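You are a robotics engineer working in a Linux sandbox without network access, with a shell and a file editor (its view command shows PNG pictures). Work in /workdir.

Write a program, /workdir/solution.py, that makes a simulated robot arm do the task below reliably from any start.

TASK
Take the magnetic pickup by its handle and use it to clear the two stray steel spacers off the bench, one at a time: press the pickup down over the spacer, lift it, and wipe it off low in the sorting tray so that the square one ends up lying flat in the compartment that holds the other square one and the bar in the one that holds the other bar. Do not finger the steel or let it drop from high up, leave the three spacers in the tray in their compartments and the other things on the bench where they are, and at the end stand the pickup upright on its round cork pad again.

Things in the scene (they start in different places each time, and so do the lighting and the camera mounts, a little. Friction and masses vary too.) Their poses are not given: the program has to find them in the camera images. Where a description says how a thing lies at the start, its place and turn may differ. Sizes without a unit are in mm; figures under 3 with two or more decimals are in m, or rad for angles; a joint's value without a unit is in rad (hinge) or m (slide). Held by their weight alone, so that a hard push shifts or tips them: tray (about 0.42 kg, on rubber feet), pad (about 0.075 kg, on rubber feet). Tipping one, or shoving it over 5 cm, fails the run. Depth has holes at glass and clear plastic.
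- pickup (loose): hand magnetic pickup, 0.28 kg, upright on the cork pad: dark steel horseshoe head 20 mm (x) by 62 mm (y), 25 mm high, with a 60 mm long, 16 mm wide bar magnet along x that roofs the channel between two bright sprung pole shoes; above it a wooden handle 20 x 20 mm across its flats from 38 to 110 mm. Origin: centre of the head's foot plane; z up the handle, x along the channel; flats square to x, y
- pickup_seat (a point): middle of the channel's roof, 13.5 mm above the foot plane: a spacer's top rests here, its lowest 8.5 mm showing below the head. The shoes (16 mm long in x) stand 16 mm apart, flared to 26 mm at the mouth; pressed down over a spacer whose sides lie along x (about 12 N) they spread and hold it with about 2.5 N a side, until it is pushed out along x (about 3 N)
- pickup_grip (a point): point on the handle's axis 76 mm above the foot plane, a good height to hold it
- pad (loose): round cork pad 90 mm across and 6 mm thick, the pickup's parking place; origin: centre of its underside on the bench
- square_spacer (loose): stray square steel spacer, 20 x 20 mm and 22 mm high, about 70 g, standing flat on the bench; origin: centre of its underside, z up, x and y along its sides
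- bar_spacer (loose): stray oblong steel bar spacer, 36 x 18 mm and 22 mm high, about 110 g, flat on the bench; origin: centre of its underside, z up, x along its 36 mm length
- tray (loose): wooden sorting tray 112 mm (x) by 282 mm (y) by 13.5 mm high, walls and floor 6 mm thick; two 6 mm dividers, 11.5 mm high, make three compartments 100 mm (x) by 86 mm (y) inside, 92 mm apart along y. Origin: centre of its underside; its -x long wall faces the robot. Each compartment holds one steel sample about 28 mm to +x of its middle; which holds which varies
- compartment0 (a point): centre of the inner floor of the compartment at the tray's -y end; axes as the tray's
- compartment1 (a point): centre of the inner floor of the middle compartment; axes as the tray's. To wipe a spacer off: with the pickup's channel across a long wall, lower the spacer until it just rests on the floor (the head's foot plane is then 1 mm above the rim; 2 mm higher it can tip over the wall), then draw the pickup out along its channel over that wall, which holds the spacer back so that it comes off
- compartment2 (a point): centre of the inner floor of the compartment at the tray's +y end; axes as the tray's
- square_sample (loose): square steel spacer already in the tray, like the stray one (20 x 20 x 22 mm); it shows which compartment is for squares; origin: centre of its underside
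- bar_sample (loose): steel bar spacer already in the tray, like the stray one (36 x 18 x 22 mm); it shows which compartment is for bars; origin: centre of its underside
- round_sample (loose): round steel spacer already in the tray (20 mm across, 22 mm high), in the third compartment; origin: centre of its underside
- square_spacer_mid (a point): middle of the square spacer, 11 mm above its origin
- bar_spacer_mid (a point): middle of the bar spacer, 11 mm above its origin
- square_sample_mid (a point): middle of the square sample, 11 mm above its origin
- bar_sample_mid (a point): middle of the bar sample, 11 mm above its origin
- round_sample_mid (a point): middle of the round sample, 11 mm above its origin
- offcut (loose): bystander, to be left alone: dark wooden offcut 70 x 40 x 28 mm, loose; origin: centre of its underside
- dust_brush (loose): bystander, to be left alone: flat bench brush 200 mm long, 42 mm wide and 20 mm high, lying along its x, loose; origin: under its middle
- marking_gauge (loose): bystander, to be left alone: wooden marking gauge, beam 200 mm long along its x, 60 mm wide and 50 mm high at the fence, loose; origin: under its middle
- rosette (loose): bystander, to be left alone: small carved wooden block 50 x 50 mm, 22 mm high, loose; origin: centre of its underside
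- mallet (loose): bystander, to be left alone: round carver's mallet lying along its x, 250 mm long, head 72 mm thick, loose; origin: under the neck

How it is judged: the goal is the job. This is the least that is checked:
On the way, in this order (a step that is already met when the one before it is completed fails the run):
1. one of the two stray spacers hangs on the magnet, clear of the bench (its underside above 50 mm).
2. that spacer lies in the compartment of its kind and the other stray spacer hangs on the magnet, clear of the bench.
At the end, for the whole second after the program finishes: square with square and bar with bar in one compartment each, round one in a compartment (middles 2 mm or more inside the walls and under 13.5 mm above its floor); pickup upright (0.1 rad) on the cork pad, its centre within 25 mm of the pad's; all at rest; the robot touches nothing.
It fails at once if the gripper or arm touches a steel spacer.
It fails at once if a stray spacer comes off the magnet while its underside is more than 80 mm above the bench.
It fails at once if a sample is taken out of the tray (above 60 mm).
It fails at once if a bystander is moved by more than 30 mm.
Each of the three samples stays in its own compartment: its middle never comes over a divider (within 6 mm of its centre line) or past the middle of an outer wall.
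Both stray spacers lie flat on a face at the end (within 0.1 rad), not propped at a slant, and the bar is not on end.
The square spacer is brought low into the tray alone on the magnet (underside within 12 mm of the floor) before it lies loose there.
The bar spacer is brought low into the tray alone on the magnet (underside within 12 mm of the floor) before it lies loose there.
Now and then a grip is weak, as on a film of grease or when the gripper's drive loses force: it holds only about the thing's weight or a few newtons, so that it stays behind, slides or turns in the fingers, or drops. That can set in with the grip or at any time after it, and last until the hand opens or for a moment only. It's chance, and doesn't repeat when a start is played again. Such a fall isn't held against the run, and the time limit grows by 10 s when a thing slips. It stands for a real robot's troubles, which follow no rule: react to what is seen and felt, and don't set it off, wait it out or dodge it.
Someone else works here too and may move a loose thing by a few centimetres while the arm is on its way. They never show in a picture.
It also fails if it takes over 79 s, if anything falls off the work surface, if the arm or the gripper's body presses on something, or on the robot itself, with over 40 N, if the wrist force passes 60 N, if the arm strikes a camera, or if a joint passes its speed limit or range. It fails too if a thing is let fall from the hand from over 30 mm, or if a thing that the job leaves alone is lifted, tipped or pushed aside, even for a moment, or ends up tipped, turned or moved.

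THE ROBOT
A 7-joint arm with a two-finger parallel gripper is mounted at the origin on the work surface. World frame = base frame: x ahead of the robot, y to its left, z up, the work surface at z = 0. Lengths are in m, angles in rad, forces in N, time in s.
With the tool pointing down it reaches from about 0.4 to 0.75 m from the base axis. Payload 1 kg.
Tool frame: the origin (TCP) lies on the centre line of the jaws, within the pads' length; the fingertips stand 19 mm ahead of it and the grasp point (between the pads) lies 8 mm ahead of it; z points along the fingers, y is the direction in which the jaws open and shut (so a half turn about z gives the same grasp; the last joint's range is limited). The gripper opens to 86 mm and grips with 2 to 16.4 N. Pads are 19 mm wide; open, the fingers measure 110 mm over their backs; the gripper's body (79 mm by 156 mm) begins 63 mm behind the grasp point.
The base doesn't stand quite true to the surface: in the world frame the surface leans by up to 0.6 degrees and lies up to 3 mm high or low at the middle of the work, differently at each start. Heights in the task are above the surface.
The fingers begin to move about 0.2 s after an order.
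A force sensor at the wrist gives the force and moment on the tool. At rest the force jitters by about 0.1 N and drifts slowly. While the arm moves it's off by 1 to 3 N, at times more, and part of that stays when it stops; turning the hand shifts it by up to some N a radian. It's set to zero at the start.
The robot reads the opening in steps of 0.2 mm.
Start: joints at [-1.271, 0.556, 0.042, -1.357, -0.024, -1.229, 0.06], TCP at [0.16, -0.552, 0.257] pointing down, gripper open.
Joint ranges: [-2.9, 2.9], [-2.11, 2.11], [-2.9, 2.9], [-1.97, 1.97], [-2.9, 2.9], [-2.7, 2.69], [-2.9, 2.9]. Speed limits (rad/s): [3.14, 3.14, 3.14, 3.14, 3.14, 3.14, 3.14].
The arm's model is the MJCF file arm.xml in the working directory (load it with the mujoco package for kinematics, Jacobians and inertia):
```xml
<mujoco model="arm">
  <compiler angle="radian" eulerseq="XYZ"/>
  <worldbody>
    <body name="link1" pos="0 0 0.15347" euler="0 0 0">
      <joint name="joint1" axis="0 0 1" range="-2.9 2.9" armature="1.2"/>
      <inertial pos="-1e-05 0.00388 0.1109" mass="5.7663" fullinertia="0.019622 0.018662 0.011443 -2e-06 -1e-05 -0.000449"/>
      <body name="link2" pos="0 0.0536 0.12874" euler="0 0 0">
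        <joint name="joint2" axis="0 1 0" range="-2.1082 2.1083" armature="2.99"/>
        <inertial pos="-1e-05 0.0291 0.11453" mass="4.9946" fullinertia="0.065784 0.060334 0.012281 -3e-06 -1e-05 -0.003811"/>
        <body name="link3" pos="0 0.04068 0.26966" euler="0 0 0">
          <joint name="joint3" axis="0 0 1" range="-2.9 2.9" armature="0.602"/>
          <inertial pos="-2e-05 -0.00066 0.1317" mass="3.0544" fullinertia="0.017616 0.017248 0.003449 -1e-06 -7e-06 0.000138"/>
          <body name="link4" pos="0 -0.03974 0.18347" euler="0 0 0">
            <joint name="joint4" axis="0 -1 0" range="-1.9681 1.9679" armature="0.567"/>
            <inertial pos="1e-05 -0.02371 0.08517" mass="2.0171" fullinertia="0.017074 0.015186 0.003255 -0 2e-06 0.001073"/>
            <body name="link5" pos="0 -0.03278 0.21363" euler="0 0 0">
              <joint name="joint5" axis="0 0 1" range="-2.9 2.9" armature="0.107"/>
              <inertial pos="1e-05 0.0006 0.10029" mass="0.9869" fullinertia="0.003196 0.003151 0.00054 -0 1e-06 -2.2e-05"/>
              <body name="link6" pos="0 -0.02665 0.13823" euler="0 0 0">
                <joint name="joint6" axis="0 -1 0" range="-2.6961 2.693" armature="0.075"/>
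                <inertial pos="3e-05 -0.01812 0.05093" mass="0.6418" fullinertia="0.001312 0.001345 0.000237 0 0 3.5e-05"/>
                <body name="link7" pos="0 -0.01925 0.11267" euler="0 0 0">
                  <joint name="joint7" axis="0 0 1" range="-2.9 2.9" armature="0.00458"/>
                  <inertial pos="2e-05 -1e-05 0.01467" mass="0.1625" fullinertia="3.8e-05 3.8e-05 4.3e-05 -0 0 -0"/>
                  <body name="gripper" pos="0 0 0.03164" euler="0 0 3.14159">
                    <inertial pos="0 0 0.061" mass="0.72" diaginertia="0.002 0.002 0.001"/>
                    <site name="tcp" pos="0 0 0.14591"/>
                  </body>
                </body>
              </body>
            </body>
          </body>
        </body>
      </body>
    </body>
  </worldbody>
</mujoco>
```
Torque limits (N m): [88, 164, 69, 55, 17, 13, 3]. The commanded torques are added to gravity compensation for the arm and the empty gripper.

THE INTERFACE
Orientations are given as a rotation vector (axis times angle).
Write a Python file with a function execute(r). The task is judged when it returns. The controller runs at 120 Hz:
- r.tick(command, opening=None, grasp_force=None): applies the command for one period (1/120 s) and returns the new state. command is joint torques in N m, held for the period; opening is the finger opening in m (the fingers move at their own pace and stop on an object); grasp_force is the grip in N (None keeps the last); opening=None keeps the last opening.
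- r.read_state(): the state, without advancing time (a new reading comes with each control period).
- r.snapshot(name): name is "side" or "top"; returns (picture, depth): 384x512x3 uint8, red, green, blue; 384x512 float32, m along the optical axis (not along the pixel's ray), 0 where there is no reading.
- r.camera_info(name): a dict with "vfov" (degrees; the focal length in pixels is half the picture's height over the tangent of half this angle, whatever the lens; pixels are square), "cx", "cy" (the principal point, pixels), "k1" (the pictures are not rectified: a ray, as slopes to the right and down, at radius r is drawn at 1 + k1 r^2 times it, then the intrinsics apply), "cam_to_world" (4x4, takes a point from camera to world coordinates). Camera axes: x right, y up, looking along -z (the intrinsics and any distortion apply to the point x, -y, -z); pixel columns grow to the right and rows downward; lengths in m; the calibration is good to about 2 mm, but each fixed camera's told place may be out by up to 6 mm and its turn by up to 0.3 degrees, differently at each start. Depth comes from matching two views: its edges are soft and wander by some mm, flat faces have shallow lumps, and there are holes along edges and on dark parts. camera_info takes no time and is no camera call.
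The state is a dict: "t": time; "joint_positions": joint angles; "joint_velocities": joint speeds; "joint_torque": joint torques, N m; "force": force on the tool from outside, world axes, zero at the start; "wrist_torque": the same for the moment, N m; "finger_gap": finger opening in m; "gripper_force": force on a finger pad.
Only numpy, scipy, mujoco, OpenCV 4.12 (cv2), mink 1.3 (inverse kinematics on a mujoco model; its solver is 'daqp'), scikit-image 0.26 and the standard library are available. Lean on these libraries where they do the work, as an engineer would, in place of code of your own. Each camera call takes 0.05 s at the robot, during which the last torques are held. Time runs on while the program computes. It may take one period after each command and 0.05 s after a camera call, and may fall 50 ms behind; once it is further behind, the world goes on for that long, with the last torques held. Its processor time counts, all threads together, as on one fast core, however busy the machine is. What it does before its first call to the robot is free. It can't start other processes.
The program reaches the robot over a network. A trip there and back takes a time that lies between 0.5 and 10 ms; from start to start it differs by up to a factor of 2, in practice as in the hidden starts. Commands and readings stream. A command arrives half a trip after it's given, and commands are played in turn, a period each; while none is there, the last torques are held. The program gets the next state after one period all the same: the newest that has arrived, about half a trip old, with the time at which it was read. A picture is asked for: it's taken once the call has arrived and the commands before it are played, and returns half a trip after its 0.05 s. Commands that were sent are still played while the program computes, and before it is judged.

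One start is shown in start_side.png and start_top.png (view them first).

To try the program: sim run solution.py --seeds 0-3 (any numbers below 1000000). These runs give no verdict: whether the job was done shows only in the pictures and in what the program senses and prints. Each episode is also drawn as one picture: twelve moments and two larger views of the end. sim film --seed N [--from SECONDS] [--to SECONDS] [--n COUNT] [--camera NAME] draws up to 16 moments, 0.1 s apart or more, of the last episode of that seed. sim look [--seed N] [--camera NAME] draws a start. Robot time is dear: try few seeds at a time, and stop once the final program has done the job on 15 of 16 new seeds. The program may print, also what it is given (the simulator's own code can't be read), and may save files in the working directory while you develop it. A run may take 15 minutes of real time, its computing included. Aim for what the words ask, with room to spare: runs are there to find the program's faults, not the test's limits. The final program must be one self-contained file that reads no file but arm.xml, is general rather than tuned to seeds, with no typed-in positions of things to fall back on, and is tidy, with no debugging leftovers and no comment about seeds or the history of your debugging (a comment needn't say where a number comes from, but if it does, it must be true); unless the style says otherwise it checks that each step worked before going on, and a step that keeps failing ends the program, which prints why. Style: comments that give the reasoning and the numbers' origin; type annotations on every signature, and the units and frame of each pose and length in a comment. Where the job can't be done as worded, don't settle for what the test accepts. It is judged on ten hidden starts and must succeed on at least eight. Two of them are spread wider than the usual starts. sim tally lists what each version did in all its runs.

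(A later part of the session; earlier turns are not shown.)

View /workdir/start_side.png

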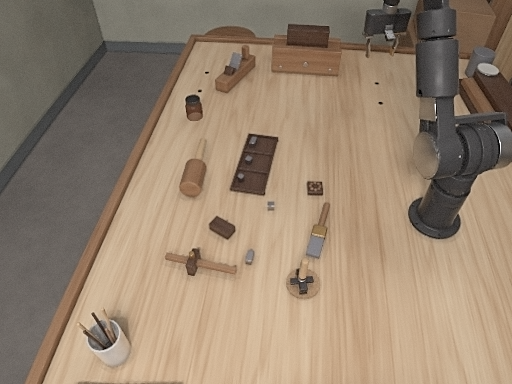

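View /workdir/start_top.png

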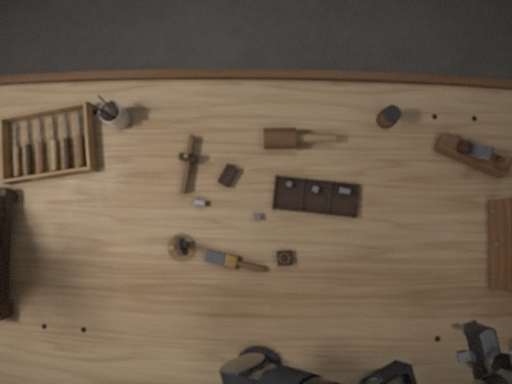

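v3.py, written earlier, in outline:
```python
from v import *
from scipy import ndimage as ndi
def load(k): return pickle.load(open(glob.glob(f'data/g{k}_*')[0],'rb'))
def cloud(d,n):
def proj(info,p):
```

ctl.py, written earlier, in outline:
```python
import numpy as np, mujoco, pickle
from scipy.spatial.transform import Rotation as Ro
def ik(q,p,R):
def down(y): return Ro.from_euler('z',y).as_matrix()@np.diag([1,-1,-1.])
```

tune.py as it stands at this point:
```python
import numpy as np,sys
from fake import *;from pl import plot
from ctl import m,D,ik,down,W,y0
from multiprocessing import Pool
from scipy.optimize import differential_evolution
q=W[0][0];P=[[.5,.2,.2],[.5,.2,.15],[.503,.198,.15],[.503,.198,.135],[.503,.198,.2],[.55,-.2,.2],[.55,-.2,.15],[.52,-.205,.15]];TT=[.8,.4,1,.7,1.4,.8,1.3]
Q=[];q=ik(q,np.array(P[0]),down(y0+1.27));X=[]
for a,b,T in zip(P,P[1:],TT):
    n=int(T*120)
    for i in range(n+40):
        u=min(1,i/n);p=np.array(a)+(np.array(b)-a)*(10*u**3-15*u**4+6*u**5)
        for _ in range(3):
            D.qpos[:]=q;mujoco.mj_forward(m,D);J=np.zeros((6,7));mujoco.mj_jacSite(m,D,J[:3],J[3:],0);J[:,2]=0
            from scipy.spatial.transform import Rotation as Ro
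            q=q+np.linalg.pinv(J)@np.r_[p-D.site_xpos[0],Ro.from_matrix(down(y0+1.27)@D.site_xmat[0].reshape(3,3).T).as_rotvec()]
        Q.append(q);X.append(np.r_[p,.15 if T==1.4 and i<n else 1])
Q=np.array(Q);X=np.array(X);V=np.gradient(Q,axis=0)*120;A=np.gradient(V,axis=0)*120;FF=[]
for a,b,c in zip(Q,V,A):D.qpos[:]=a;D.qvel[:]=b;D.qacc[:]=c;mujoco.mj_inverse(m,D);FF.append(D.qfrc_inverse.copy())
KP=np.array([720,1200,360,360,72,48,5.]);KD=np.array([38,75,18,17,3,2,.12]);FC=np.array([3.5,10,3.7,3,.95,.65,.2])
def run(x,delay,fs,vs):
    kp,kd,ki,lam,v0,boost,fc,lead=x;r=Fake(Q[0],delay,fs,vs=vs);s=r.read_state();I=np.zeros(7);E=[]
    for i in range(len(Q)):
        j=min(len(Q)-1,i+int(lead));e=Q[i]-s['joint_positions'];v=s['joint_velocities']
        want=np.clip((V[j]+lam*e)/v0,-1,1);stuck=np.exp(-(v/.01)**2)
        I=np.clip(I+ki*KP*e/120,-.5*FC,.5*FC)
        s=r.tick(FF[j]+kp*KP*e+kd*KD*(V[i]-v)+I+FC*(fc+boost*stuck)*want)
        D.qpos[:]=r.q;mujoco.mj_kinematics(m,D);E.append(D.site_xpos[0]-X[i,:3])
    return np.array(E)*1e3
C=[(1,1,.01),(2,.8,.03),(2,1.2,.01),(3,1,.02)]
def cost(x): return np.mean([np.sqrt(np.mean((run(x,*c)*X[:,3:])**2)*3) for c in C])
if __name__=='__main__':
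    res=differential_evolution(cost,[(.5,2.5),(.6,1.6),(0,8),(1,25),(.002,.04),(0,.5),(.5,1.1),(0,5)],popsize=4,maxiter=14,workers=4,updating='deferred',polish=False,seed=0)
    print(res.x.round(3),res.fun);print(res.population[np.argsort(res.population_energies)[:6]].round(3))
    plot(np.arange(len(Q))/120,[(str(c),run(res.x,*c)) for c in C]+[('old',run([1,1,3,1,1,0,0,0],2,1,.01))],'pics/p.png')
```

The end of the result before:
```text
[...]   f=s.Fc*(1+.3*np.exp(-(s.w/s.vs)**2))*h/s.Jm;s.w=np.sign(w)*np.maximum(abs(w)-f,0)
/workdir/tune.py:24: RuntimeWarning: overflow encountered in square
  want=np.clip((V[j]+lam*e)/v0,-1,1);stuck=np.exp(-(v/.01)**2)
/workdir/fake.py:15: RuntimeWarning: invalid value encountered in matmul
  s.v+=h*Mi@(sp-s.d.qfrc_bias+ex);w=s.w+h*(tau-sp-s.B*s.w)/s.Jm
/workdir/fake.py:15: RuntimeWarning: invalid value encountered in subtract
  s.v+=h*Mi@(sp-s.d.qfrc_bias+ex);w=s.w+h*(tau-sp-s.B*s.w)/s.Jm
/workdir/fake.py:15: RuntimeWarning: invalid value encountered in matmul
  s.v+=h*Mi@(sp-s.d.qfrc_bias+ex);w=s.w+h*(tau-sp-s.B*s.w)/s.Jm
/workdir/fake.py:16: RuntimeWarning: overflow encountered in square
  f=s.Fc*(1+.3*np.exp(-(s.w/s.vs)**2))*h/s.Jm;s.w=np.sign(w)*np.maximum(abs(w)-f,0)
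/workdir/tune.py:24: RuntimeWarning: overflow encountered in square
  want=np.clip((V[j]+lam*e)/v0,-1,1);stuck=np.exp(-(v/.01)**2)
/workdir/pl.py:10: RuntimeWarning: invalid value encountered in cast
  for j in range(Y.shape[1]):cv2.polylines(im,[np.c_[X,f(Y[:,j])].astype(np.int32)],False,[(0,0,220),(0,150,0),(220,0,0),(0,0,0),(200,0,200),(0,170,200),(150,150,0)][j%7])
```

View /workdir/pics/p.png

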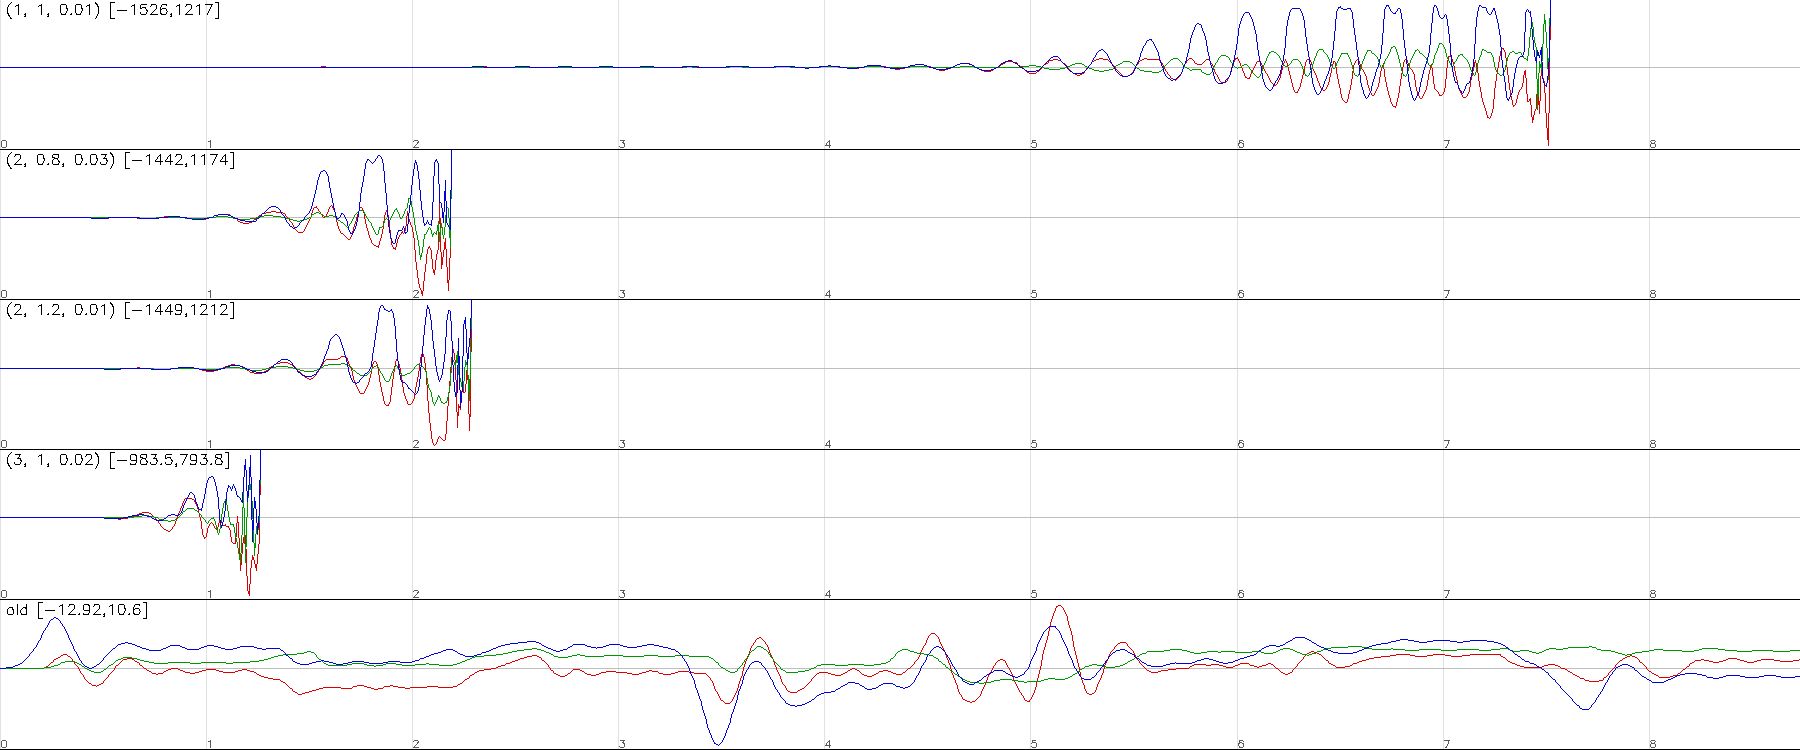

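```bash
cd /workdir; python - <<'E'
s=open('tune.py').read()
s=s.replace("fc,lead=x;","fc,lead,al=x;th=Q[0].copy();")
s=s.replace("e=Q[i]-s['joint_positions'];v=s['joint_velocities']","v=s['joint_velocities'];th+=v/120;th+=(s['joint_positions']-th)*min(1,al/120);e=Q[i]-th\n        if abs(e).max()>.1:return np.full((len(Q),3),99.)")
s=s.replace("(0,5)]","(0,4),(2,40)]").replace("maxiter=14","maxiter=25").replace("0,0,0],2","0,0,0,120],2").replace("(.6,1.6)","(.6,1.25)")
open('tune.py','w').write(s)
E
OMP_NUM_THREADS=1 timeout 2500 python tune.py
```

View /workdir/pics/p.png

```text
[9.4000e-01 1.0810e+00 3.0390e+00 6.3260e+00 2.0000e-03 2.9900e-01
 7.8800e-01 2.5070e+00 3.4547e+01] 1.0196735751116681
[[9.4000e-01 1.0810e+00 3.0390e+00 6.3260e+00 2.0000e-03 2.9900e-01
  7.8800e-01 2.5070e+00 3.4547e+01]
 [1.0430e+00 1.1550e+00 3.2320e+00 6.3970e+00 6.0000e-03 3.1000e-01
  8.2500e-01 1.8520e+00 3.8859e+01]
 [9.8000e-01 1.1180e+00 1.3470e+00 1.1944e+01 1.1000e-02 2.3700e-01
  9.1300e-01 2.6210e+00 3.8878e+01]
 [1.1010e+00 1.0080e+00 1.7240e+00 1.3265e+01 8.0000e-03 2.1600e-01
  8.5900e-01 2.1600e+00 3.1765e+01]
 [1.0430e+00 1.1550e+00 2.7630e+00 8.4790e+00 5.0000e-03 2.7000e-01
  7.7200e-01 2.1700e+00 3.8867e+01]
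 [1.1430e+00 1.1780e+00 2.4340e+00 9.6580e+00 4.0000e-03 2.8600e-01
  7.5900e-01 1.8460e+00 3.4217e+01]]
```

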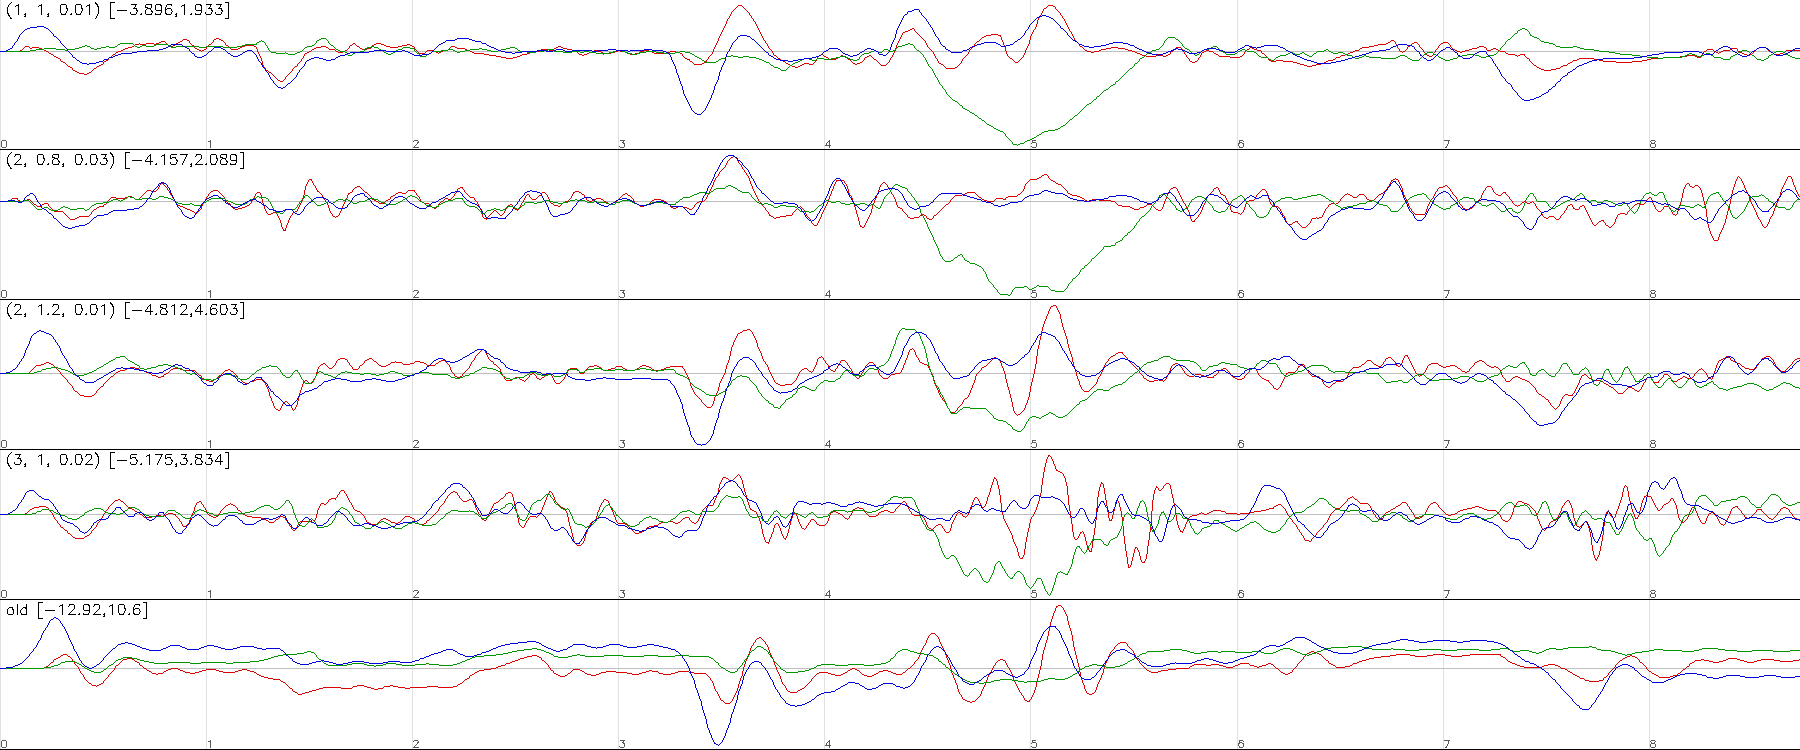

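```bash
cd /workdir; cat > v4.py <<'E'
from v3 import *
R=[]
for k in range(12):
    d=load(k);P,h,c,im=cloud(d,'top');P2,h2,c2,im2=cloud(d,'side')
    L,n=ndi.label((h>.012)&(P[...,0]>.3)&(P[...,0]<.85)&(abs(P[...,1])<.5)&(P[...,2]<.2))
    m=min([L==i for i in range(1,n+1) if 25<(L==i).sum()<70 and .019<h[L==i].max()<.027],key=np.sum);p=P[m&(h>.017)].mean(0)
    row=[]
    for n,I,H in(('top',im,h),('side',im2,h2)):
        u,v=proj(d['info'][n],p);u=round(u);v=round(v);a=I[v-10:v+11,u-10:u+11];bg=np.median(a.reshape(-1,3),0)
        g=a[...,2]/bg[2]-a[...,0]/bg[0];g2=a[...,1]/bg[1]-(a[...,0]/bg[0]+a[...,2]/bg[2])/2
        for x in(a[...,::-1]*1.2,np.dstack([g*600+60]*3),np.dstack([H[v-10:v+11,u-10:u+11]*8000+40]*3)):row.append(cv2.resize(np.clip(x,0,255).astype(np.uint8),None,fx=8,fy=8,interpolation=0))
    R.append(np.hstack(row))
cv2.imwrite('pics/a.png',np.hstack([np.vstack(R[:6]),np.vstack(R[6:])]))
E
python v4.py
```

View /workdir/pics/a.png

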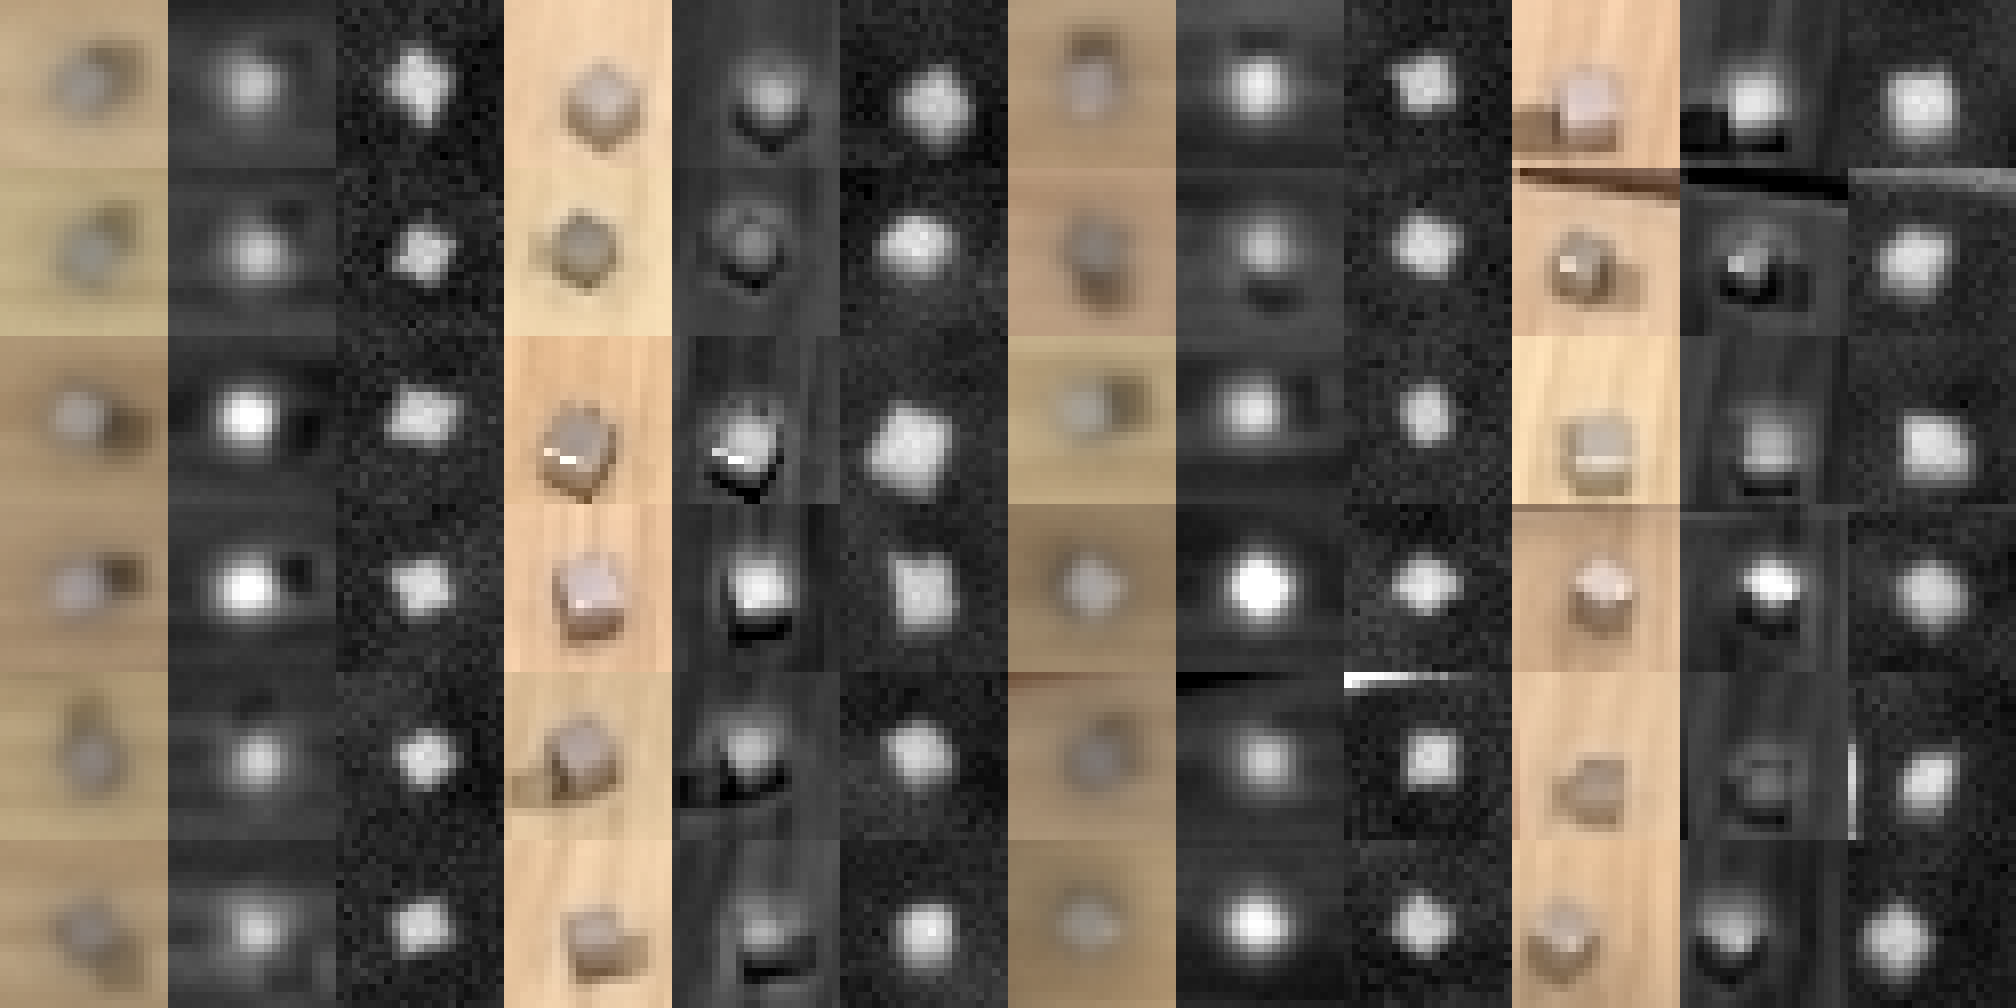

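```bash
cd /workdir; mkdir -p src; cat > src/a_vision.py <<'E'
from __future__ import annotations

import itertools
from dataclasses import dataclass, field
from typing import Any, Callable, Iterable, Sequence

import cv2
import mink
import mujoco
import numpy as np
from scipy import ndimage, optimize
from scipy.spatial import cKDTree
from scipy.spatial.transform import Rotation

Array = np.ndarray
UP = np.array([0.0, 0.0, 1.0])


class StepFailed(Exception):
    """A step did not work and trying it again is no use."""


# ---------------------------------------------------------------- geometry

def pose(position: Sequence[float], turn: float | Array = 0.0) -> Array:
    """4x4 pose from a position (m) and a yaw (rad) or a rotation vector."""
    out = np.eye(4)
    out[:3, :3] = cv2.Rodrigues(UP * turn if np.isscalar(turn) else np.asarray(turn, float))[0]
    out[:3, 3] = position
    return out


def apply(frame: Array, points: Array) -> Array:
    """Points (..., 3) given in `frame`, expressed in that frame's parent."""
    return np.asarray(points) @ frame[:3, :3].T + frame[:3, 3]


def yaw_of(frame: Array) -> float:
    """Heading (rad) of a pose's x axis."""
    return float(np.arctan2(frame[1, 0], frame[0, 0]))


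def tilt_of(frame: Array) -> float:
    """Angle (rad) between a pose's z axis and the vertical."""
    return float(np.arccos(np.clip(frame[2, 2], -1, 1)))


def wrap(angle: float, period: float) -> float:
    """The equivalent of an angle within half a period of zero."""
    return (angle + period / 2) % period - period / 2


@dataclass(frozen=True)
class Prism:
    """Upright convex part: an intersection of slabs. Lengths in m, in the thing's frame."""
    centre: Array
    normals: Array
    halves: Array


def box(size_x: float, size_y: float, low: float, high: float, x: float = 0.0, y: float = 0.0) -> Prism:
    """Box between two heights; all lengths in m."""
    return Prism(np.array([x, y, (low + high) / 2]), np.eye(3), np.array([size_x, size_y, high - low]) / 2)


def rod(across: float, low: float, high: float, sides: int) -> Prism:
    """Regular prism, `across` its flats, between two heights; all lengths in m."""
    turns = np.arange(sides // 2) * 2 * np.pi / sides
    normals = np.vstack([np.c_[np.cos(turns), np.sin(turns), 0 * turns], UP])
    return Prism(np.array([0, 0, (low + high) / 2]), normals, np.r_[0 * turns + across, high - low] / 2)


SPACER_HEIGHT = 0.022
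SEAT = 0.0135
PAD_TOP = 0.006
TRAY_FLOOR = 0.006
TRAY_RIM = 0.0135
SHAPES = {
    "square": [box(0.020, 0.020, 0, SPACER_HEIGHT)],
    "bar": [box(0.036, 0.018, 0, SPACER_HEIGHT)],
    "round": [rod(0.020, 0, SPACER_HEIGHT, 12)],
    "pad": [rod(0.090, 0, PAD_TOP, 20)],
    "tray": [box(0.112, 0.282, 0, TRAY_RIM)],
    "pickup": [box(0.020, 0.062, 0, 0.025), box(0.060, 0.016, SEAT, 0.020),
               rod(0.016, 0.025, 0.038, 8), rod(0.021, 0.038, 0.110, 8)],
}
Placed = tuple[Sequence[Prism], Array]  # a shape and its pose in the bench frame


def trace(things: Iterable[Placed], origins: Array, rays: Array) -> tuple[Array, Array, int]:
    """Cast rays (3, n) from origins (3, 1 or n): distance to the first hit, its face (0: none), face count."""
    nearest = np.full(rays.shape[1], np.inf, np.float32)
    face = np.zeros(rays.shape[1], np.intp)
    count = 1
    for shape, frame in things:
        for part in shape:
            normals = (part.normals @ frame[:3, :3].T).astype(np.float32)
            slope = 1 / (normals @ rays + 1e-9)
            middle = (normals @ (apply(frame, part.centre)[:, None] - origins).astype(np.float32)) * slope
            half = np.abs(slope) * part.halves[:, None].astype(np.float32)
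            entries = middle - half
            entry = entries.max(0)
            hit = np.flatnonzero((entry < (middle + half).min(0)) & (entry < nearest))
            nearest[hit] = entry[hit]
            face[hit] = count + entries[:, hit].argmax(0)
            count += len(normals)
    return nearest, face, count


# ---------------------------------------------------------------- cameras

WORK_MIDDLE = np.array([0.55, 0.0, 0.0])


def in_work_area(points: Array) -> Array:
    """Which points (..., 3) lie over the part of the bench that the arm can work on."""
    reach = np.hypot(points[..., 0], points[..., 1])
    return (reach > 0.28) & (reach < 0.88) & (points[..., 0] > 0.2) & (np.abs(points[..., 1]) < 0.62)


class Camera:
    """A fixed camera's lens model and its pose (`frame`, camera to bench, m)."""

    def __init__(self, name: str, info: dict[str, Any], blur: float) -> None:
        self.name, self.blur = name, blur
        self.frame = np.array(info["cam_to_world"], float)
        focal = 192 / np.tan(np.radians(info["vfov"]) / 2)
        self.matrix = np.array([[focal, 0, info["cx"]], [0, focal, info["cy"]], [0, 0, 1]])
        self.distortion = np.array([info["k1"], 0, 0, 0])
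        self.pixel_rays = self._unproject(np.dstack(np.meshgrid(np.arange(512.0), np.arange(384.0))))

    def _unproject(self, pixels: Array) -> Array:
        """Camera-frame rays, of unit depth, through pixels (..., 2)."""
        slopes = cv2.undistortPoints(pixels.reshape(-1, 1, 2), self.matrix, self.distortion)[:, 0]
        return np.c_[slopes * [1, -1], -np.ones(len(slopes))].reshape(*pixels.shape[:-1], 3)

    def rays(self, pixels: Array) -> Array:
        """Bench-frame rays, of unit depth, through pixels (..., 2)."""
        return self._unproject(pixels) @ self.frame[:3, :3].T

    def project(self, points: Array) -> Array:
        """Pixels (n, 2) of bench-frame points (n, 3)."""
        local = apply(np.linalg.inv(self.frame), points).reshape(-1, 3) * [1, -1, -1]
        slopes = local[:, :2] / local[:, 2:]
        slopes *= 1 + self.distortion[0] * (slopes ** 2).sum(1, keepdims=True)
        return slopes * self.matrix[0, 0] + self.matrix[:2, 2]


class View:
    """Several pictures of a still scene from one camera, averaged to quiet the noise."""

    def __init__(self, camera: Camera, shots: Sequence[tuple[Array, Array]]) -> None:
        self.camera = camera
        colour = sum(picture.astype(np.float32) for picture, _ in shots) / len(shots)
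        self.brightness = cv2.cvtColor(colour, cv2.COLOR_RGB2GRAY)
        self.warmth = colour[..., 0] - colour[..., 2]
        readings = sum((depth > 0).astype(np.float32) for _, depth in shots)
        self.valid = readings > 0
        self.depth = sum(depth for _, depth in shots) / np.maximum(readings, 1)

    def points(self) -> Array:
        """Bench-frame point (m) seen by each pixel."""
        return apply(self.camera.frame, self.camera.pixel_rays * self.depth[..., None])

    def levelling(self) -> Array:
        """The small motion that takes the bench, as this camera sees it, to the plane z = 0."""
        points = self.points()[::3, ::3]
        points = points[self.valid[::3, ::3] & in_work_area(points)] - WORK_MIDDLE
        terms = np.c_[points[:, :2], np.ones(len(points))]
        plane = np.zeros(3)
        for band in (0.025, 0.010, 0.005, 0.004, 0.004):
            near = np.abs(points[:, 2] - terms @ plane) < band
            plane = np.linalg.lstsq(terms[near], points[near, 2], rcond=None)[0]
        return pose(WORK_MIDDLE, np.array([-plane[1], plane[0], 0])) @ pose(-WORK_MIDDLE - UP * plane[2])

    def shadow_direction(self) -> Array:
        """Where shadows fall (bench x, y per unit height): the shift that puts things on dark bench."""
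        points = self.points()
        area = self.valid & in_work_area(points)
        casters = points[area & (points[..., 2] > 0.018) & (points[..., 2] < 0.12)][::4]
        usual = cv2.medianBlur(self.brightness.astype(np.uint8), 31)
        darkness = np.clip(1 - self.brightness / np.maximum(usual, 1), 0, 0.3)
        darkness[ndimage.binary_dilation(points[..., 2] > 0.005)] = 0

        def score(shift: Array) -> float:
            pixels = self.camera.project(np.c_[casters[:, :2] + casters[:, 2:] * shift, 0 * casters[:, 2]])
            return float(ndimage.map_coordinates(darkness, pixels.T[::-1], order=0).sum())
        steps = np.linspace(-1.2, 1.2, 17)
        return max((np.array(shift) for shift in itertools.product(steps, steps)), key=score)


class Patch:
    """The part of a view around a thing, which can be compared with a rendering of that thing.

    The rendering says only which face covers how much of each pixel; the shade of every face, of the
    shadow and of the background follows by linear regression, so nothing is assumed about the lighting.
    """
    GRID = np.array([[-3, -1], [1, -3], [3, 1], [-1, 3]]) / 8
    WEIGHTS=(1/5,1/5,1/.004)

    def __init__(self, view: View, things: Sequence[Placed], margin: int, ground: float = 0.0, fine:bool=False,
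                 backdrop: View | None = None) -> None:
        camera = self.camera = view.camera
        signs = np.array(list(itertools.product((-1, 1), repeat=3)))
        corners = [apply(frame, part.centre + signs * (part.halves[:, None] * np.abs(part.normals)).max(0))
                   for shape, frame in things for part in shape]
        pixels = camera.project(np.vstack(corners))
        left, top = np.clip(pixels.min(0).astype(int) - margin, 0, [500, 372])
        right, bottom = np.clip(pixels.max(0).astype(int) + margin + 2, 12, [512, 384])
        window = np.s_[top:bottom, left:right]
        centres = np.dstack(np.meshgrid(np.arange(left, right), np.arange(top, bottom))).astype(float)
        self.shape = centres.shape[:2]
        count = 13 if fine else 5
        index = np.arange(count)
        offsets = (np.c_[index, index * (5 if fine else 2) % count] + 0.5) / count - 0.5
        self.rays = np.ascontiguousarray(camera.rays(centres[:, :, None] + offsets).reshape(-1, 3).T, np.float32)
        self.pixel = np.repeat(np.arange(centres[..., 0].size), count)
        self.count = count
        self.origin = camera.frame[:3, 3:].astype(np.float32)
        self.ground = ground
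        self.ground_depth = (ground - self.origin[2]) / self.rays[2]
        self.ground_points = self.origin + self.rays * self.ground_depth
        self.brightness, self.warmth = view.brightness[window].ravel(), view.warmth[window].ravel()
        self.depth, self.valid = view.depth[window].ravel(), view.valid[window].ravel()
        self.ramps = (centres - centres.mean((0, 1))).reshape(-1, 2) / 20
        expected, face, _ = trace(things, self.origin, self.rays)
        expected = np.minimum(expected, self.ground_depth).reshape(*self.shape, count).min(2)
        slack = ndimage.minimum_filter(expected, 7)
        foreign = view.valid[window] & (view.depth[window] < slack - 0.007)
        self.use = ~ndimage.binary_dilation(ndimage.binary_opening(foreign), iterations=2).ravel()

    def _blur(self, layers: Array, sigma: float) -> Array:
        """Blur layers (pixels, n) as a lens would; sigma in pixels."""
        return cv2.GaussianBlur(layers.reshape(*self.shape, -1), (0, 0), sigma).reshape(len(layers), -1)

    def misfit(self, things: Sequence[Placed], shadow: Array) -> Array:
        """Residuals, in units of their usual size, between the patch and the things placed so."""
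        depth, face, count = trace(things, self.origin, self.rays)
        light = np.array([[-shadow[0]], [-shadow[1]], [1]], np.float32)
        shaded = np.zeros(len(face),bool)
        for shape, frame in things:
            for part in shape:
                normals = (part.normals @ frame[:3, :3].T).astype(np.float32)
                slope = 1 / (normals @ light + 1e-9)
                middle = normals * slope @ (apply(frame, part.centre)[:, None].astype(np.float32) - self.ground_points)
                half = np.abs(slope) * part.halves[:, None].astype(np.float32)
                shaded |= (middle - half).max(0) < (middle + half).min(0)
        face[shaded & (face == 0)] = count
        cover = np.bincount(self.pixel * (count + 1) + face, minlength=len(self.use) * (count + 1))
        cover = cover.reshape(-1, count + 1).astype(np.float32) / self.count
        halo = self._blur(1 - cover[:, :1], 2.0) * (cover[:, :1] + cover[:, -1:])
        layers = np.hstack([cover[:, cover.any(0)], halo, self.ramps.astype(np.float32) * cover[:, :1]])
        out = []
        for seen, sigma,w in ((self.brightness, self.camera.blur,self.WEIGHTS[0]), (self.warmth, np.hypot(self.camera.blur, 1.2),self.WEIGHTS[1])):
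            terms = self._blur(layers, sigma)[self.use].astype(float)
            seen = seen[self.use] - seen.mean()
            shades = np.linalg.solve(terms.T @ terms + 0.02 * np.eye(terms.shape[1]), terms.T @ seen)
            out.append((terms @ shades - seen) *w)
        depth = np.minimum(depth, self.ground_depth).reshape(-1, self.count).mean(1, keepdims=True)
        error = (self._blur(depth, 0.7)[:, 0] - self.depth)[self.use & self.valid]
        out.append((error - np.median(error)) *self.WEIGHTS[2])
        self.dbg=out
        return np.concatenate(out)


def fit(misfit: Callable[[Array], Array], start: Sequence[float], steps: Sequence[float],
        rounds: int = 10) -> tuple[Array, float]:
    """Robust least squares: the best parameters and their cost. `steps` are about half a pixel's worth."""
    start, steps = np.array(start, float), np.array(steps)

    def residual(x: Array) -> Array:
        return misfit(start + x * steps)

    def jacobian(x: Array) -> Array:
        return np.transpose([residual(x + d / 2) - residual(x - d / 2) for d in np.eye(len(x))])
    best = optimize.least_squares(residual, 0 * start, jacobian, loss="soft_l1", f_scale=1.5,
                                  max_nfev=rounds, xtol=1e-2, ftol=2e-3)
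    return start + best.x * steps, float(best.cost)
E
cat > e1.py <<'E'
import sys,time;sys.path.insert(0,'src')
from a_vision import *
from v3 import load
np.set_printoptions(precision=1,suppress=True,linewidth=170)
rows=[];R=[]
for k in range(12):
    d=load(k);V={}
    for n,b in(('top',1.0),('side',float(sys.argv[1]))):
        c=Camera(n,d['info'][n],b);V[n]=View(c,d[n]);c.frame=V[n].levelling()@c.frame
    t0=time.process_time();sh=V['top'].shadow_direction();t1=time.process_time()-t0
    B={}
    for n in V:
        P=V[n].points();h=P[...,2];L,m=ndimage.label((h>.011)&in_work_area(P)&V[n].valid&(h<.2))
        B[n]=[(P[(L==i)&(h>.017)].mean(0),(L==i).sum()) for i in range(1,m+1) if 25<(L==i).sum()<150 and .019<h[L==i].max()<.027]
    for kind,(p,_) in zip(('square','bar'),sorted(B['top'],key=lambda b:b[1])):
        res=[]
        for n,w in(('side',(.2,.2,0)),('top',(.3,.3,0)),('side',(0,0,250)),('top',(0,0,250))):
            Patch.WEIGHTS=w;S=SHAPES[kind];p0=min(B[n],key=lambda b:np.linalg.norm(b[0]-p))[0]*[1,1,0];per=np.pi/2 if kind=='square' else np.pi
            t0=time.process_time();pa=Patch(V[n],[(SHAPES[kind],pose(p0,y)) for y in(0,.8,1.6,2.4)],3,fine=True)
            f=lambda x:pa.misfit([(S,pose([x[0],x[1],0],x[2]))],x[3:])
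            x,c=min((fit(f,[*p0[:2],y,*sh],[.001,.001,.08,.08,.08]) for y in np.arange(3)*per/3),key=lambda r:r[1])
            res.append((x,c));dt=time.process_time()-t0
            if n=='side' and w[0] and kind=='square':
                f(x);a=np.zeros(pa.shape);a.ravel()[pa.use]=pa.dbg[0]*5;b=pa.brightness.reshape(pa.shape);R.append(cv2.resize(np.vstack([b,a+b,a*4+128]),(160,480),interpolation=0))
        y=[np.degrees(wrap(r[0][2]-res[0][0][2],per)) for r in res];rows.append(y)
        print(k,kind,'yaw %.0f'%np.degrees(res[0][0][2]),np.array(y[1:]),'top-side',(res[1][0]-res[0][0])[:2]*1e3,'d-rgb',(res[2][0]-res[0][0])[:2]*1e3,(res[3][0]-res[1][0])[:2]*1e3,sh,res[0][0][3:],res[1][0][3:],'%.2f %.2f'%(dt,t1))
rows=np.array(rows);print(np.sqrt((rows[::2]**2).mean(0)),np.sqrt((rows[1::2]**2).mean(0)));cv2.imwrite('pics/a.png',np.hstack(R).clip(0,255).astype(np.uint8))
E
OMP_NUM_THREADS=1 python e1.py .4
```

View /workdir/pics/a.png

```text
0 square yaw 50 [12.2 -6.6  7.9] top-side [6.4 2.3] d-rgb [1.3 2.3] [ 1.3 -0.8] [ 0.6 -0.8] [ 0.5 -0.4] [ 0.3 -0.5] 0.05 0.03
0 bar yaw -39 [2.4 2.5 4.5] top-side [7.9 2.4] d-rgb [2.9 1.1] [-0.3 -2.2] [ 0.6 -0.8] [ 0.9 -0.3] [ 0.1 -0.6] 0.08 0.03
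1 square yaw -26 [-5.9 -8.3 -0. ] top-side [-3.9  9. ] d-rgb [1.  1.1] [1.4 0.4] [ 0.9 -0.4] [ 0.7 -0.3] [ 0.5 -0.4] 0.06 0.03
1 bar yaw 101 [0.4 1.2 6.8] top-side [-3.9  7.9] d-rgb [0.  0.9] [ 0.7 -0.2] [ 0.9 -0.4] [ 0.5 -0.4] [ 0.4 -0.3] 0.08 0.03
2 square yaw 72 [-2.2 -1.   4.4] top-side [-1.8 -3.1] d-rgb [1.6 0.3] [-0.1 -2.8] [-0.1 -0.8] [ 0.  -0.6] [-0.2 -0.6] 0.06 0.03
2 bar yaw -13 [ 4.  -6.5 -7.3] top-side [-2.3 -3.6] d-rgb [2.3 1.4] [0.3 1.8] [-0.1 -0.8] [ 0.7 -0.3] [-0.2 -0.8] 0.07 0.03
3 square yaw 18 [  5.2 -11.3   1.1] top-side [-1.2  0.4] d-rgb [ 1.6 -0.4] [ 1.3 -3.3] [ 0.4 -0.8] [ 0.4 -0.4] [ 0.2 -0.5] 0.07 0.03
3 bar yaw 55 [-1.2 -4.4  0.2] top-side [-1.7 -1.3] d-rgb [1.9 2.7] [0.9 0.4] [ 0.4 -0.8] [ 0.3 -0.9] [ 0.3 -0.7] 0.08 0.03
4 square yaw 35 [-14.4 -10.3   1.9] top-side [-2.5  1.2] d-rgb [0.2 1.5] [1.9 1.8] [1.1 0.3] [0.7 0.2] [0.6 0.2] 0.06 0.03
4 bar yaw 8 [-88.  -85.3 -76.4] top-side [ -73.7 -368. ] d-rgb [-2.   6.4] [ 0.7 -7.6] [1.1 0.3] [0.9 0.3] [ 0.4 -0.1] 0.11 0.03
5 square yaw 23 [10.4 -7.1 -2.8] top-side [ 2.5 -3.1] d-rgb [ 2.  -1.4] [0.1 0.5] [-0.4 -0.8] [-0.5 -0.4] [-0.6 -0.6] 0.05 0.03
5 bar yaw 84 [-0.7  3.5  2.1] top-side [ 3.7 -3.2] d-rgb [0.8 3.4] [-0.  -0.2] [-0.4 -0.8] [-0.5 -0.6] [-0.7 -0.4] 0.09 0.03
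6 square yaw 14 [0.  2.9 4.3] top-side [-3.1 -7.1] d-rgb [ 0.9 -0.5] [0.7 0.4] [1.1 0. ] [0.7 0. ] [0.5 0. ] 0.06 0.04
6 bar yaw -18 [-3.3 -9.1 -9.5] top-side [-1.6 -8.1] d-rgb [1.6 2.1] [-1.6  1.9] [1.1 0. ] [ 0.6 -0.1] [ 0.2 -0. ] 0.07 0.04
7 square yaw -14 [14.3 -7.4 -9.7] top-side [-2.8 -7.9] d-rgb [ 0.8 -0.5] [-0.4  3. ] [-0.8 -0.1] [-0.7 -0.2] [-0.6 -0.2] 0.08 0.04
7 bar yaw 142 [-0.3  2.6 -4.9] top-side [-3.1 -6.1] d-rgb [-0.2  1.6] [0.7 0.2] [-0.8 -0.1] [-0.6 -0.1] [-0.5 -0.2] 0.08 0.04
8 square yaw 10 [-2.9  7.5 24.5] top-side [ 6.1 -1.1] d-rgb [ 1.8 -0.1] [-0.7 -2.5] [ 0.6 -0.8] [ 0.4 -0.5] [ 0.3 -0.5] 0.08 0.03
8 bar yaw 95 [19.  11.7 16.9] top-side [ -5.4 -79.4] d-rgb [1.1 2.6] [-0.7  7.1] [ 0.6 -0.8] [ 0.7 -1.5] [ 0.2 -0.3] 0.09 0.03
9 square yaw 52 [ 3.5 -9.1 -1.3] top-side [3.4 2.5] d-rgb [3.5 1.1] [1.1 1.2] [0.8 0.8] [0.4 0.9] [0.3 0.4] 0.05 0.03
9 bar yaw 40 [-2.4  3.8  0.5] top-side [3.1 4.1] d-rgb [2.2 0.5] [ 0.5 -0.9] [0.8 0.8] [0.5 0.6] [0.3 0.2] 0.08 0.03
10 square yaw 8 [-9.3 -7.  -8.5] top-side [ 1.6 -9.9] d-rgb [ 3.7 -0.8] [1.8 0.3] [ 0.8 -0.6] [ 0.6 -0.4] [ 0.5 -0.4] 0.07 0.03
10 bar yaw -7 [ -1.  -10.9   0.6] top-side [ 2.  -8.1] d-rgb [ 1.2 -1. ] [-1.   2.2] [ 0.8 -0.6] [ 0.4 -0.3] [ 0.3 -0.3] 0.08 0.03
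11 square yaw 52 [43.2  2.7  0. ] top-side [-12.8   0.4] d-rgb [0.8 1.2] [0.3 0.7] [0.9 0.6] [0.2 0.3] [ 0.2 -0. ] 0.09 0.03
11 bar yaw 89 [-3.2  4.8  1. ] top-side [-10.1  -0.2] d-rgb [-0.2  1.1] [-1.6 -0.4] [0.9 0.6] [0.6 0.5] [0.4 0.3] 0.06 0.03
[ 0.  15.   7.4  8.6] [ 0.  26.1 25.4 23. ]
```

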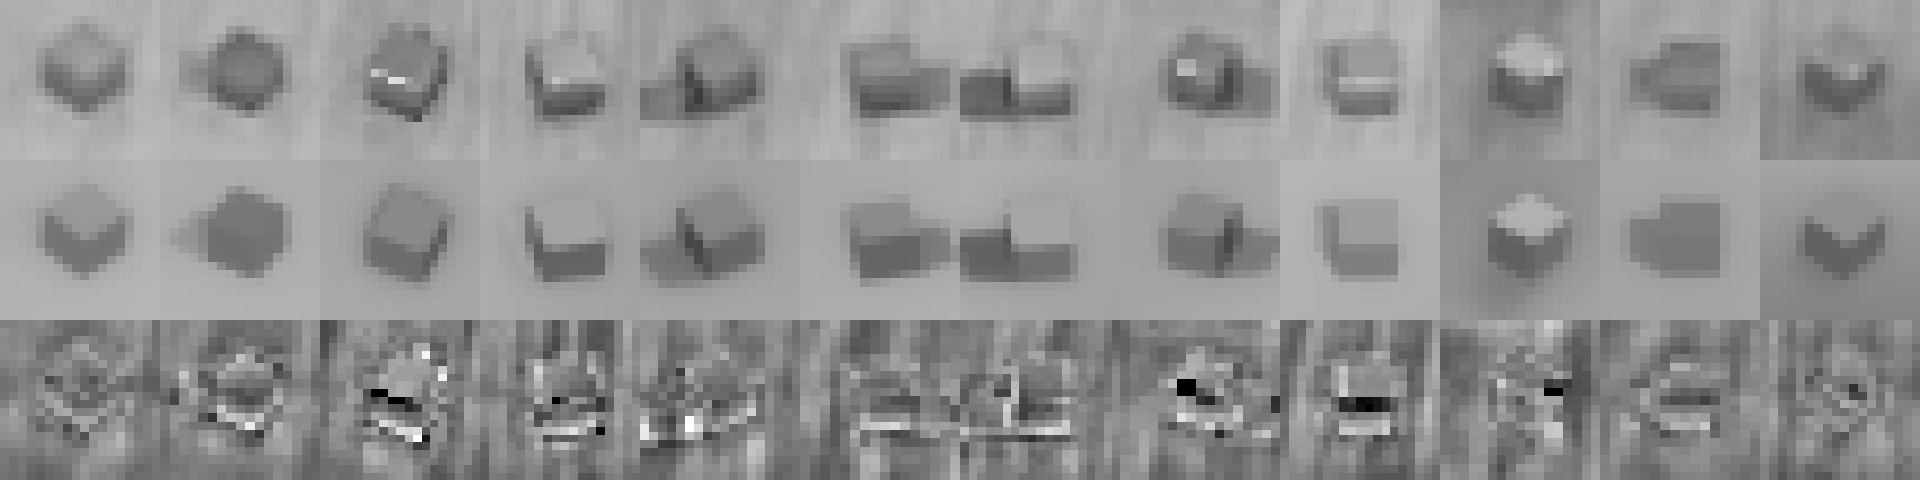

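```bash
cd /workdir; cat > r.py <<'E'
import numpy as np,mujoco,mink,time
from ctl import down,q0
np.set_printoptions(precision=2,suppress=True,linewidth=170)
m=mujoco.MjModel.from_xml_path('arm.xml');c=mink.Configuration(m)
ft=mink.FrameTask('tcp','site',1,.3);pt=mink.PostureTask(m,[0,0,.003,0,.003,0,0]);pt.set_target(np.zeros(7));lim=[mink.ConfigurationLimit(m,min_distance_from_limits=.05)]
for z in(.09,.16):
  q=q0.copy();q[0]=0;q[6]=-1.5;c.update(q)
  for r in list(np.arange(.50,.35,-.01))+[.6,.7,.75,.78,.8]:
    T=np.eye(4);T[:3,:3]=down(1.57);T[:3,3]=[r,0,z];ft.set_target(mink.SE3.from_matrix(T));t=time.time()
    for i in range(30):c.integrate_inplace(mink.solve_ik(c,[ft,pt],1,'daqp',damping=1e-5,limits=lim),1)
    print(z,round(r,2),c.q,ft.compute_error(c)*1e3,round((time.time()-t)/30*1e3,2))
E
python r.py
```

```text
0.09 0.5 [ 0.05  0.64 -0.   -1.79  0.   -0.71 -1.52] [ 0. -0.  0.  0.  0.  0.] 0.09
0.09 0.49 [ 0.05  0.62 -0.   -1.82  0.   -0.7  -1.52] [ 0. -0.  0.  0.  0.  0.] 0.07
0.09 0.48 [ 0.05  0.61 -0.   -1.86  0.   -0.68 -1.52] [ 0. -0. -0.  0.  0.  0.] 0.07
0.09 0.47 [ 0.05  0.59 -0.   -1.89  0.   -0.66 -1.52] [ 0. -0. -0.  0.  0.  0.] 0.07
0.09 0.46 [ 0.05  0.58 -0.   -1.92  0.   -0.64 -1.52] [ 0. -0. -0.  0.  0.  0.] 0.07
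0.09 0.45 [ 0.12  0.59 -0.09 -1.92  0.09 -0.64 -1.6 ] [-0.   -0.01  0.   -0.05  0.    0.  ] 0.07
0.09 0.44 [ 0.19  0.6  -0.19 -1.92  0.18 -0.64 -1.68] [-0.   -0.03  0.01 -0.1   0.01 -0.  ] 0.07
0.09 0.43 [ 0.25  0.62 -0.28 -1.92  0.27 -0.64 -1.77] [-0.   -0.05  0.01 -0.16  0.01 -0.  ] 0.07
0.09 0.42 [ 0.32  0.64 -0.38 -1.92  0.37 -0.65 -1.86] [-0.   -0.07  0.02 -0.22  0.01 -0.  ] 0.07
0.09 0.41 [ 0.39  0.67 -0.47 -1.92  0.48 -0.66 -1.95] [-0.   -0.09  0.02 -0.3   0.01 -0.  ] 0.07
0.09 0.4 [ 0.45  0.71 -0.58 -1.92  0.59 -0.69 -2.06] [-0.   -0.12  0.03 -0.4   0.01 -0.  ] 0.07
0.09 0.39 [ 0.52  0.76 -0.69 -1.92  0.72 -0.73 -2.17] [-0.   -0.16  0.04 -0.53  0.01 -0.  ] 0.07
0.09 0.38 [ 0.58  0.83 -0.82 -1.92  0.86 -0.79 -2.3 ] [-0.   -0.22  0.06 -0.73  0.01 -0.  ] 0.08
0.09 0.37 [ 0.65  0.94 -0.98 -1.92  1.03 -0.9  -2.45] [-0.   -0.34  0.09 -1.11 -0.    0.  ] 0.07
0.09 0.36 [ 0.7   1.14 -1.22 -1.92  1.24 -1.12 -2.63] [-0.   -0.82  0.2  -2.59 -0.03  0.  ] 0.07
0.09 0.35 [ 0.74  1.03 -1.17 -1.92  1.24 -1.02 -2.6 ] [-19.11 -36.94  14.85  98.83 -21.21  25.63] 0.07
0.09 0.6 [ 0.04  0.8  -0.   -1.45  0.   -0.9  -1.53] [ 0. -0.  0.  0.  0.  0.] 0.07
0.09 0.7 [ 0.03  1.    0.   -1.01 -0.   -1.14 -1.54] [-0.  0. -0.  0.  0.  0.] 0.07
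0.09 0.75 [ 0.03  1.13  0.   -0.71 -0.   -1.3  -1.54] [-0.  0. -0.  0.  0.  0.] 0.07
0.09 0.78 [ 0.03  1.25  0.   -0.44 -0.   -1.45 -1.54] [-0.  0. -0.  0.  0.  0.] 0.07
0.09 0.8 [ 0.03  1.46  0.01  0.03 -0.01 -1.71 -1.54] [ 0.23  0.6  -0.07  0.45 -0.08 -0.68] 0.07
0.16 0.5 [ 0.05  0.53 -0.   -1.73  0.   -0.88 -1.52] [-0. -0.  0.  0.  0.  0.] 0.07
0.16 0.49 [ 0.05  0.51 -0.   -1.76  0.   -0.87 -1.52] [-0. -0.  0.  0.  0.  0.] 0.07
0.16 0.48 [ 0.05  0.49 -0.   -1.8   0.   -0.85 -1.52] [-0. -0.  0.  0.  0.  0.] 0.07
0.16 0.47 [ 0.05  0.48 -0.   -1.83  0.   -0.84 -1.52] [-0. -0.  0.  0.  0.  0.] 0.07
0.16 0.46 [ 0.05  0.46 -0.   -1.86  0.   -0.83 -1.52] [-0. -0.  0.  0.  0.  0.] 0.07
0.16 0.45 [ 0.05  0.44 -0.   -1.89  0.   -0.81 -1.52] [-0. -0.  0.  0.  0.  0.] 0.07
0.16 0.44 [ 0.05  0.42 -0.   -1.92  0.   -0.8  -1.52] [-0. -0.  0.  0.  0.  0.] 0.07
0.16 0.43 [ 0.13  0.43 -0.1  -1.92  0.06 -0.79 -1.57] [-0.   -0.01  0.   -0.04 -0.    0.  ] 0.07
0.16 0.42 [ 0.21  0.44 -0.2  -1.92  0.12 -0.79 -1.63] [-0.   -0.03  0.01 -0.08 -0.    0.  ] 0.07
0.16 0.41 [ 0.29  0.46 -0.3  -1.92  0.19 -0.79 -1.69] [-0.   -0.04  0.02 -0.13 -0.    0.  ] 0.07
0.16 0.4 [ 0.37  0.48 -0.41 -1.92  0.26 -0.79 -1.76] [-0.   -0.06  0.02 -0.19 -0.    0.  ] 0.07
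0.16 0.39 [ 0.44  0.51 -0.52 -1.92  0.34 -0.8  -1.83] [-0.   -0.08  0.03 -0.25 -0.01  0.  ] 0.07
0.16 0.38 [ 0.52  0.55 -0.63 -1.92  0.44 -0.82 -1.92] [-0.   -0.11  0.04 -0.34 -0.01  0.  ] 0.07
0.16 0.37 [ 0.6   0.6  -0.75 -1.92  0.54 -0.84 -2.01] [-0.   -0.14  0.06 -0.45 -0.01  0.  ] 0.07
0.16 0.36 [ 0.67  0.66 -0.88 -1.92  0.66 -0.88 -2.13] [-0.   -0.19  0.08 -0.61 -0.02  0.  ] 0.07
0.16 0.35 [ 0.73  0.76 -1.04 -1.92  0.81 -0.96 -2.27] [-0.   -0.29  0.12 -0.9  -0.03  0.  ] 0.07
0.16 0.6 [ 0.04  0.71 -0.   -1.39  0.   -1.05 -1.53] [-0. -0.  0.  0.  0.  0.] 0.07
0.16 0.7 [ 0.03  0.93  0.   -0.94 -0.   -1.27 -1.54] [-0.  0. -0.  0.  0.  0.] 0.07
0.16 0.75 [ 0.03  1.08  0.   -0.61 -0.   -1.45 -1.54] [-0.  0. -0.  0.  0.  0.] 0.07
0.16 0.78 [ 0.03  1.24  0.   -0.27 -0.   -1.63 -1.54] [-0.  0. -0.  0.  0.  0.] 0.07
0.16 0.8 [ 0.02  1.42  0.01  0.14  0.   -1.86 -1.52] [  7.6   14.04  -4.54  -2.77  -8.09 -27.15] 0.07
```

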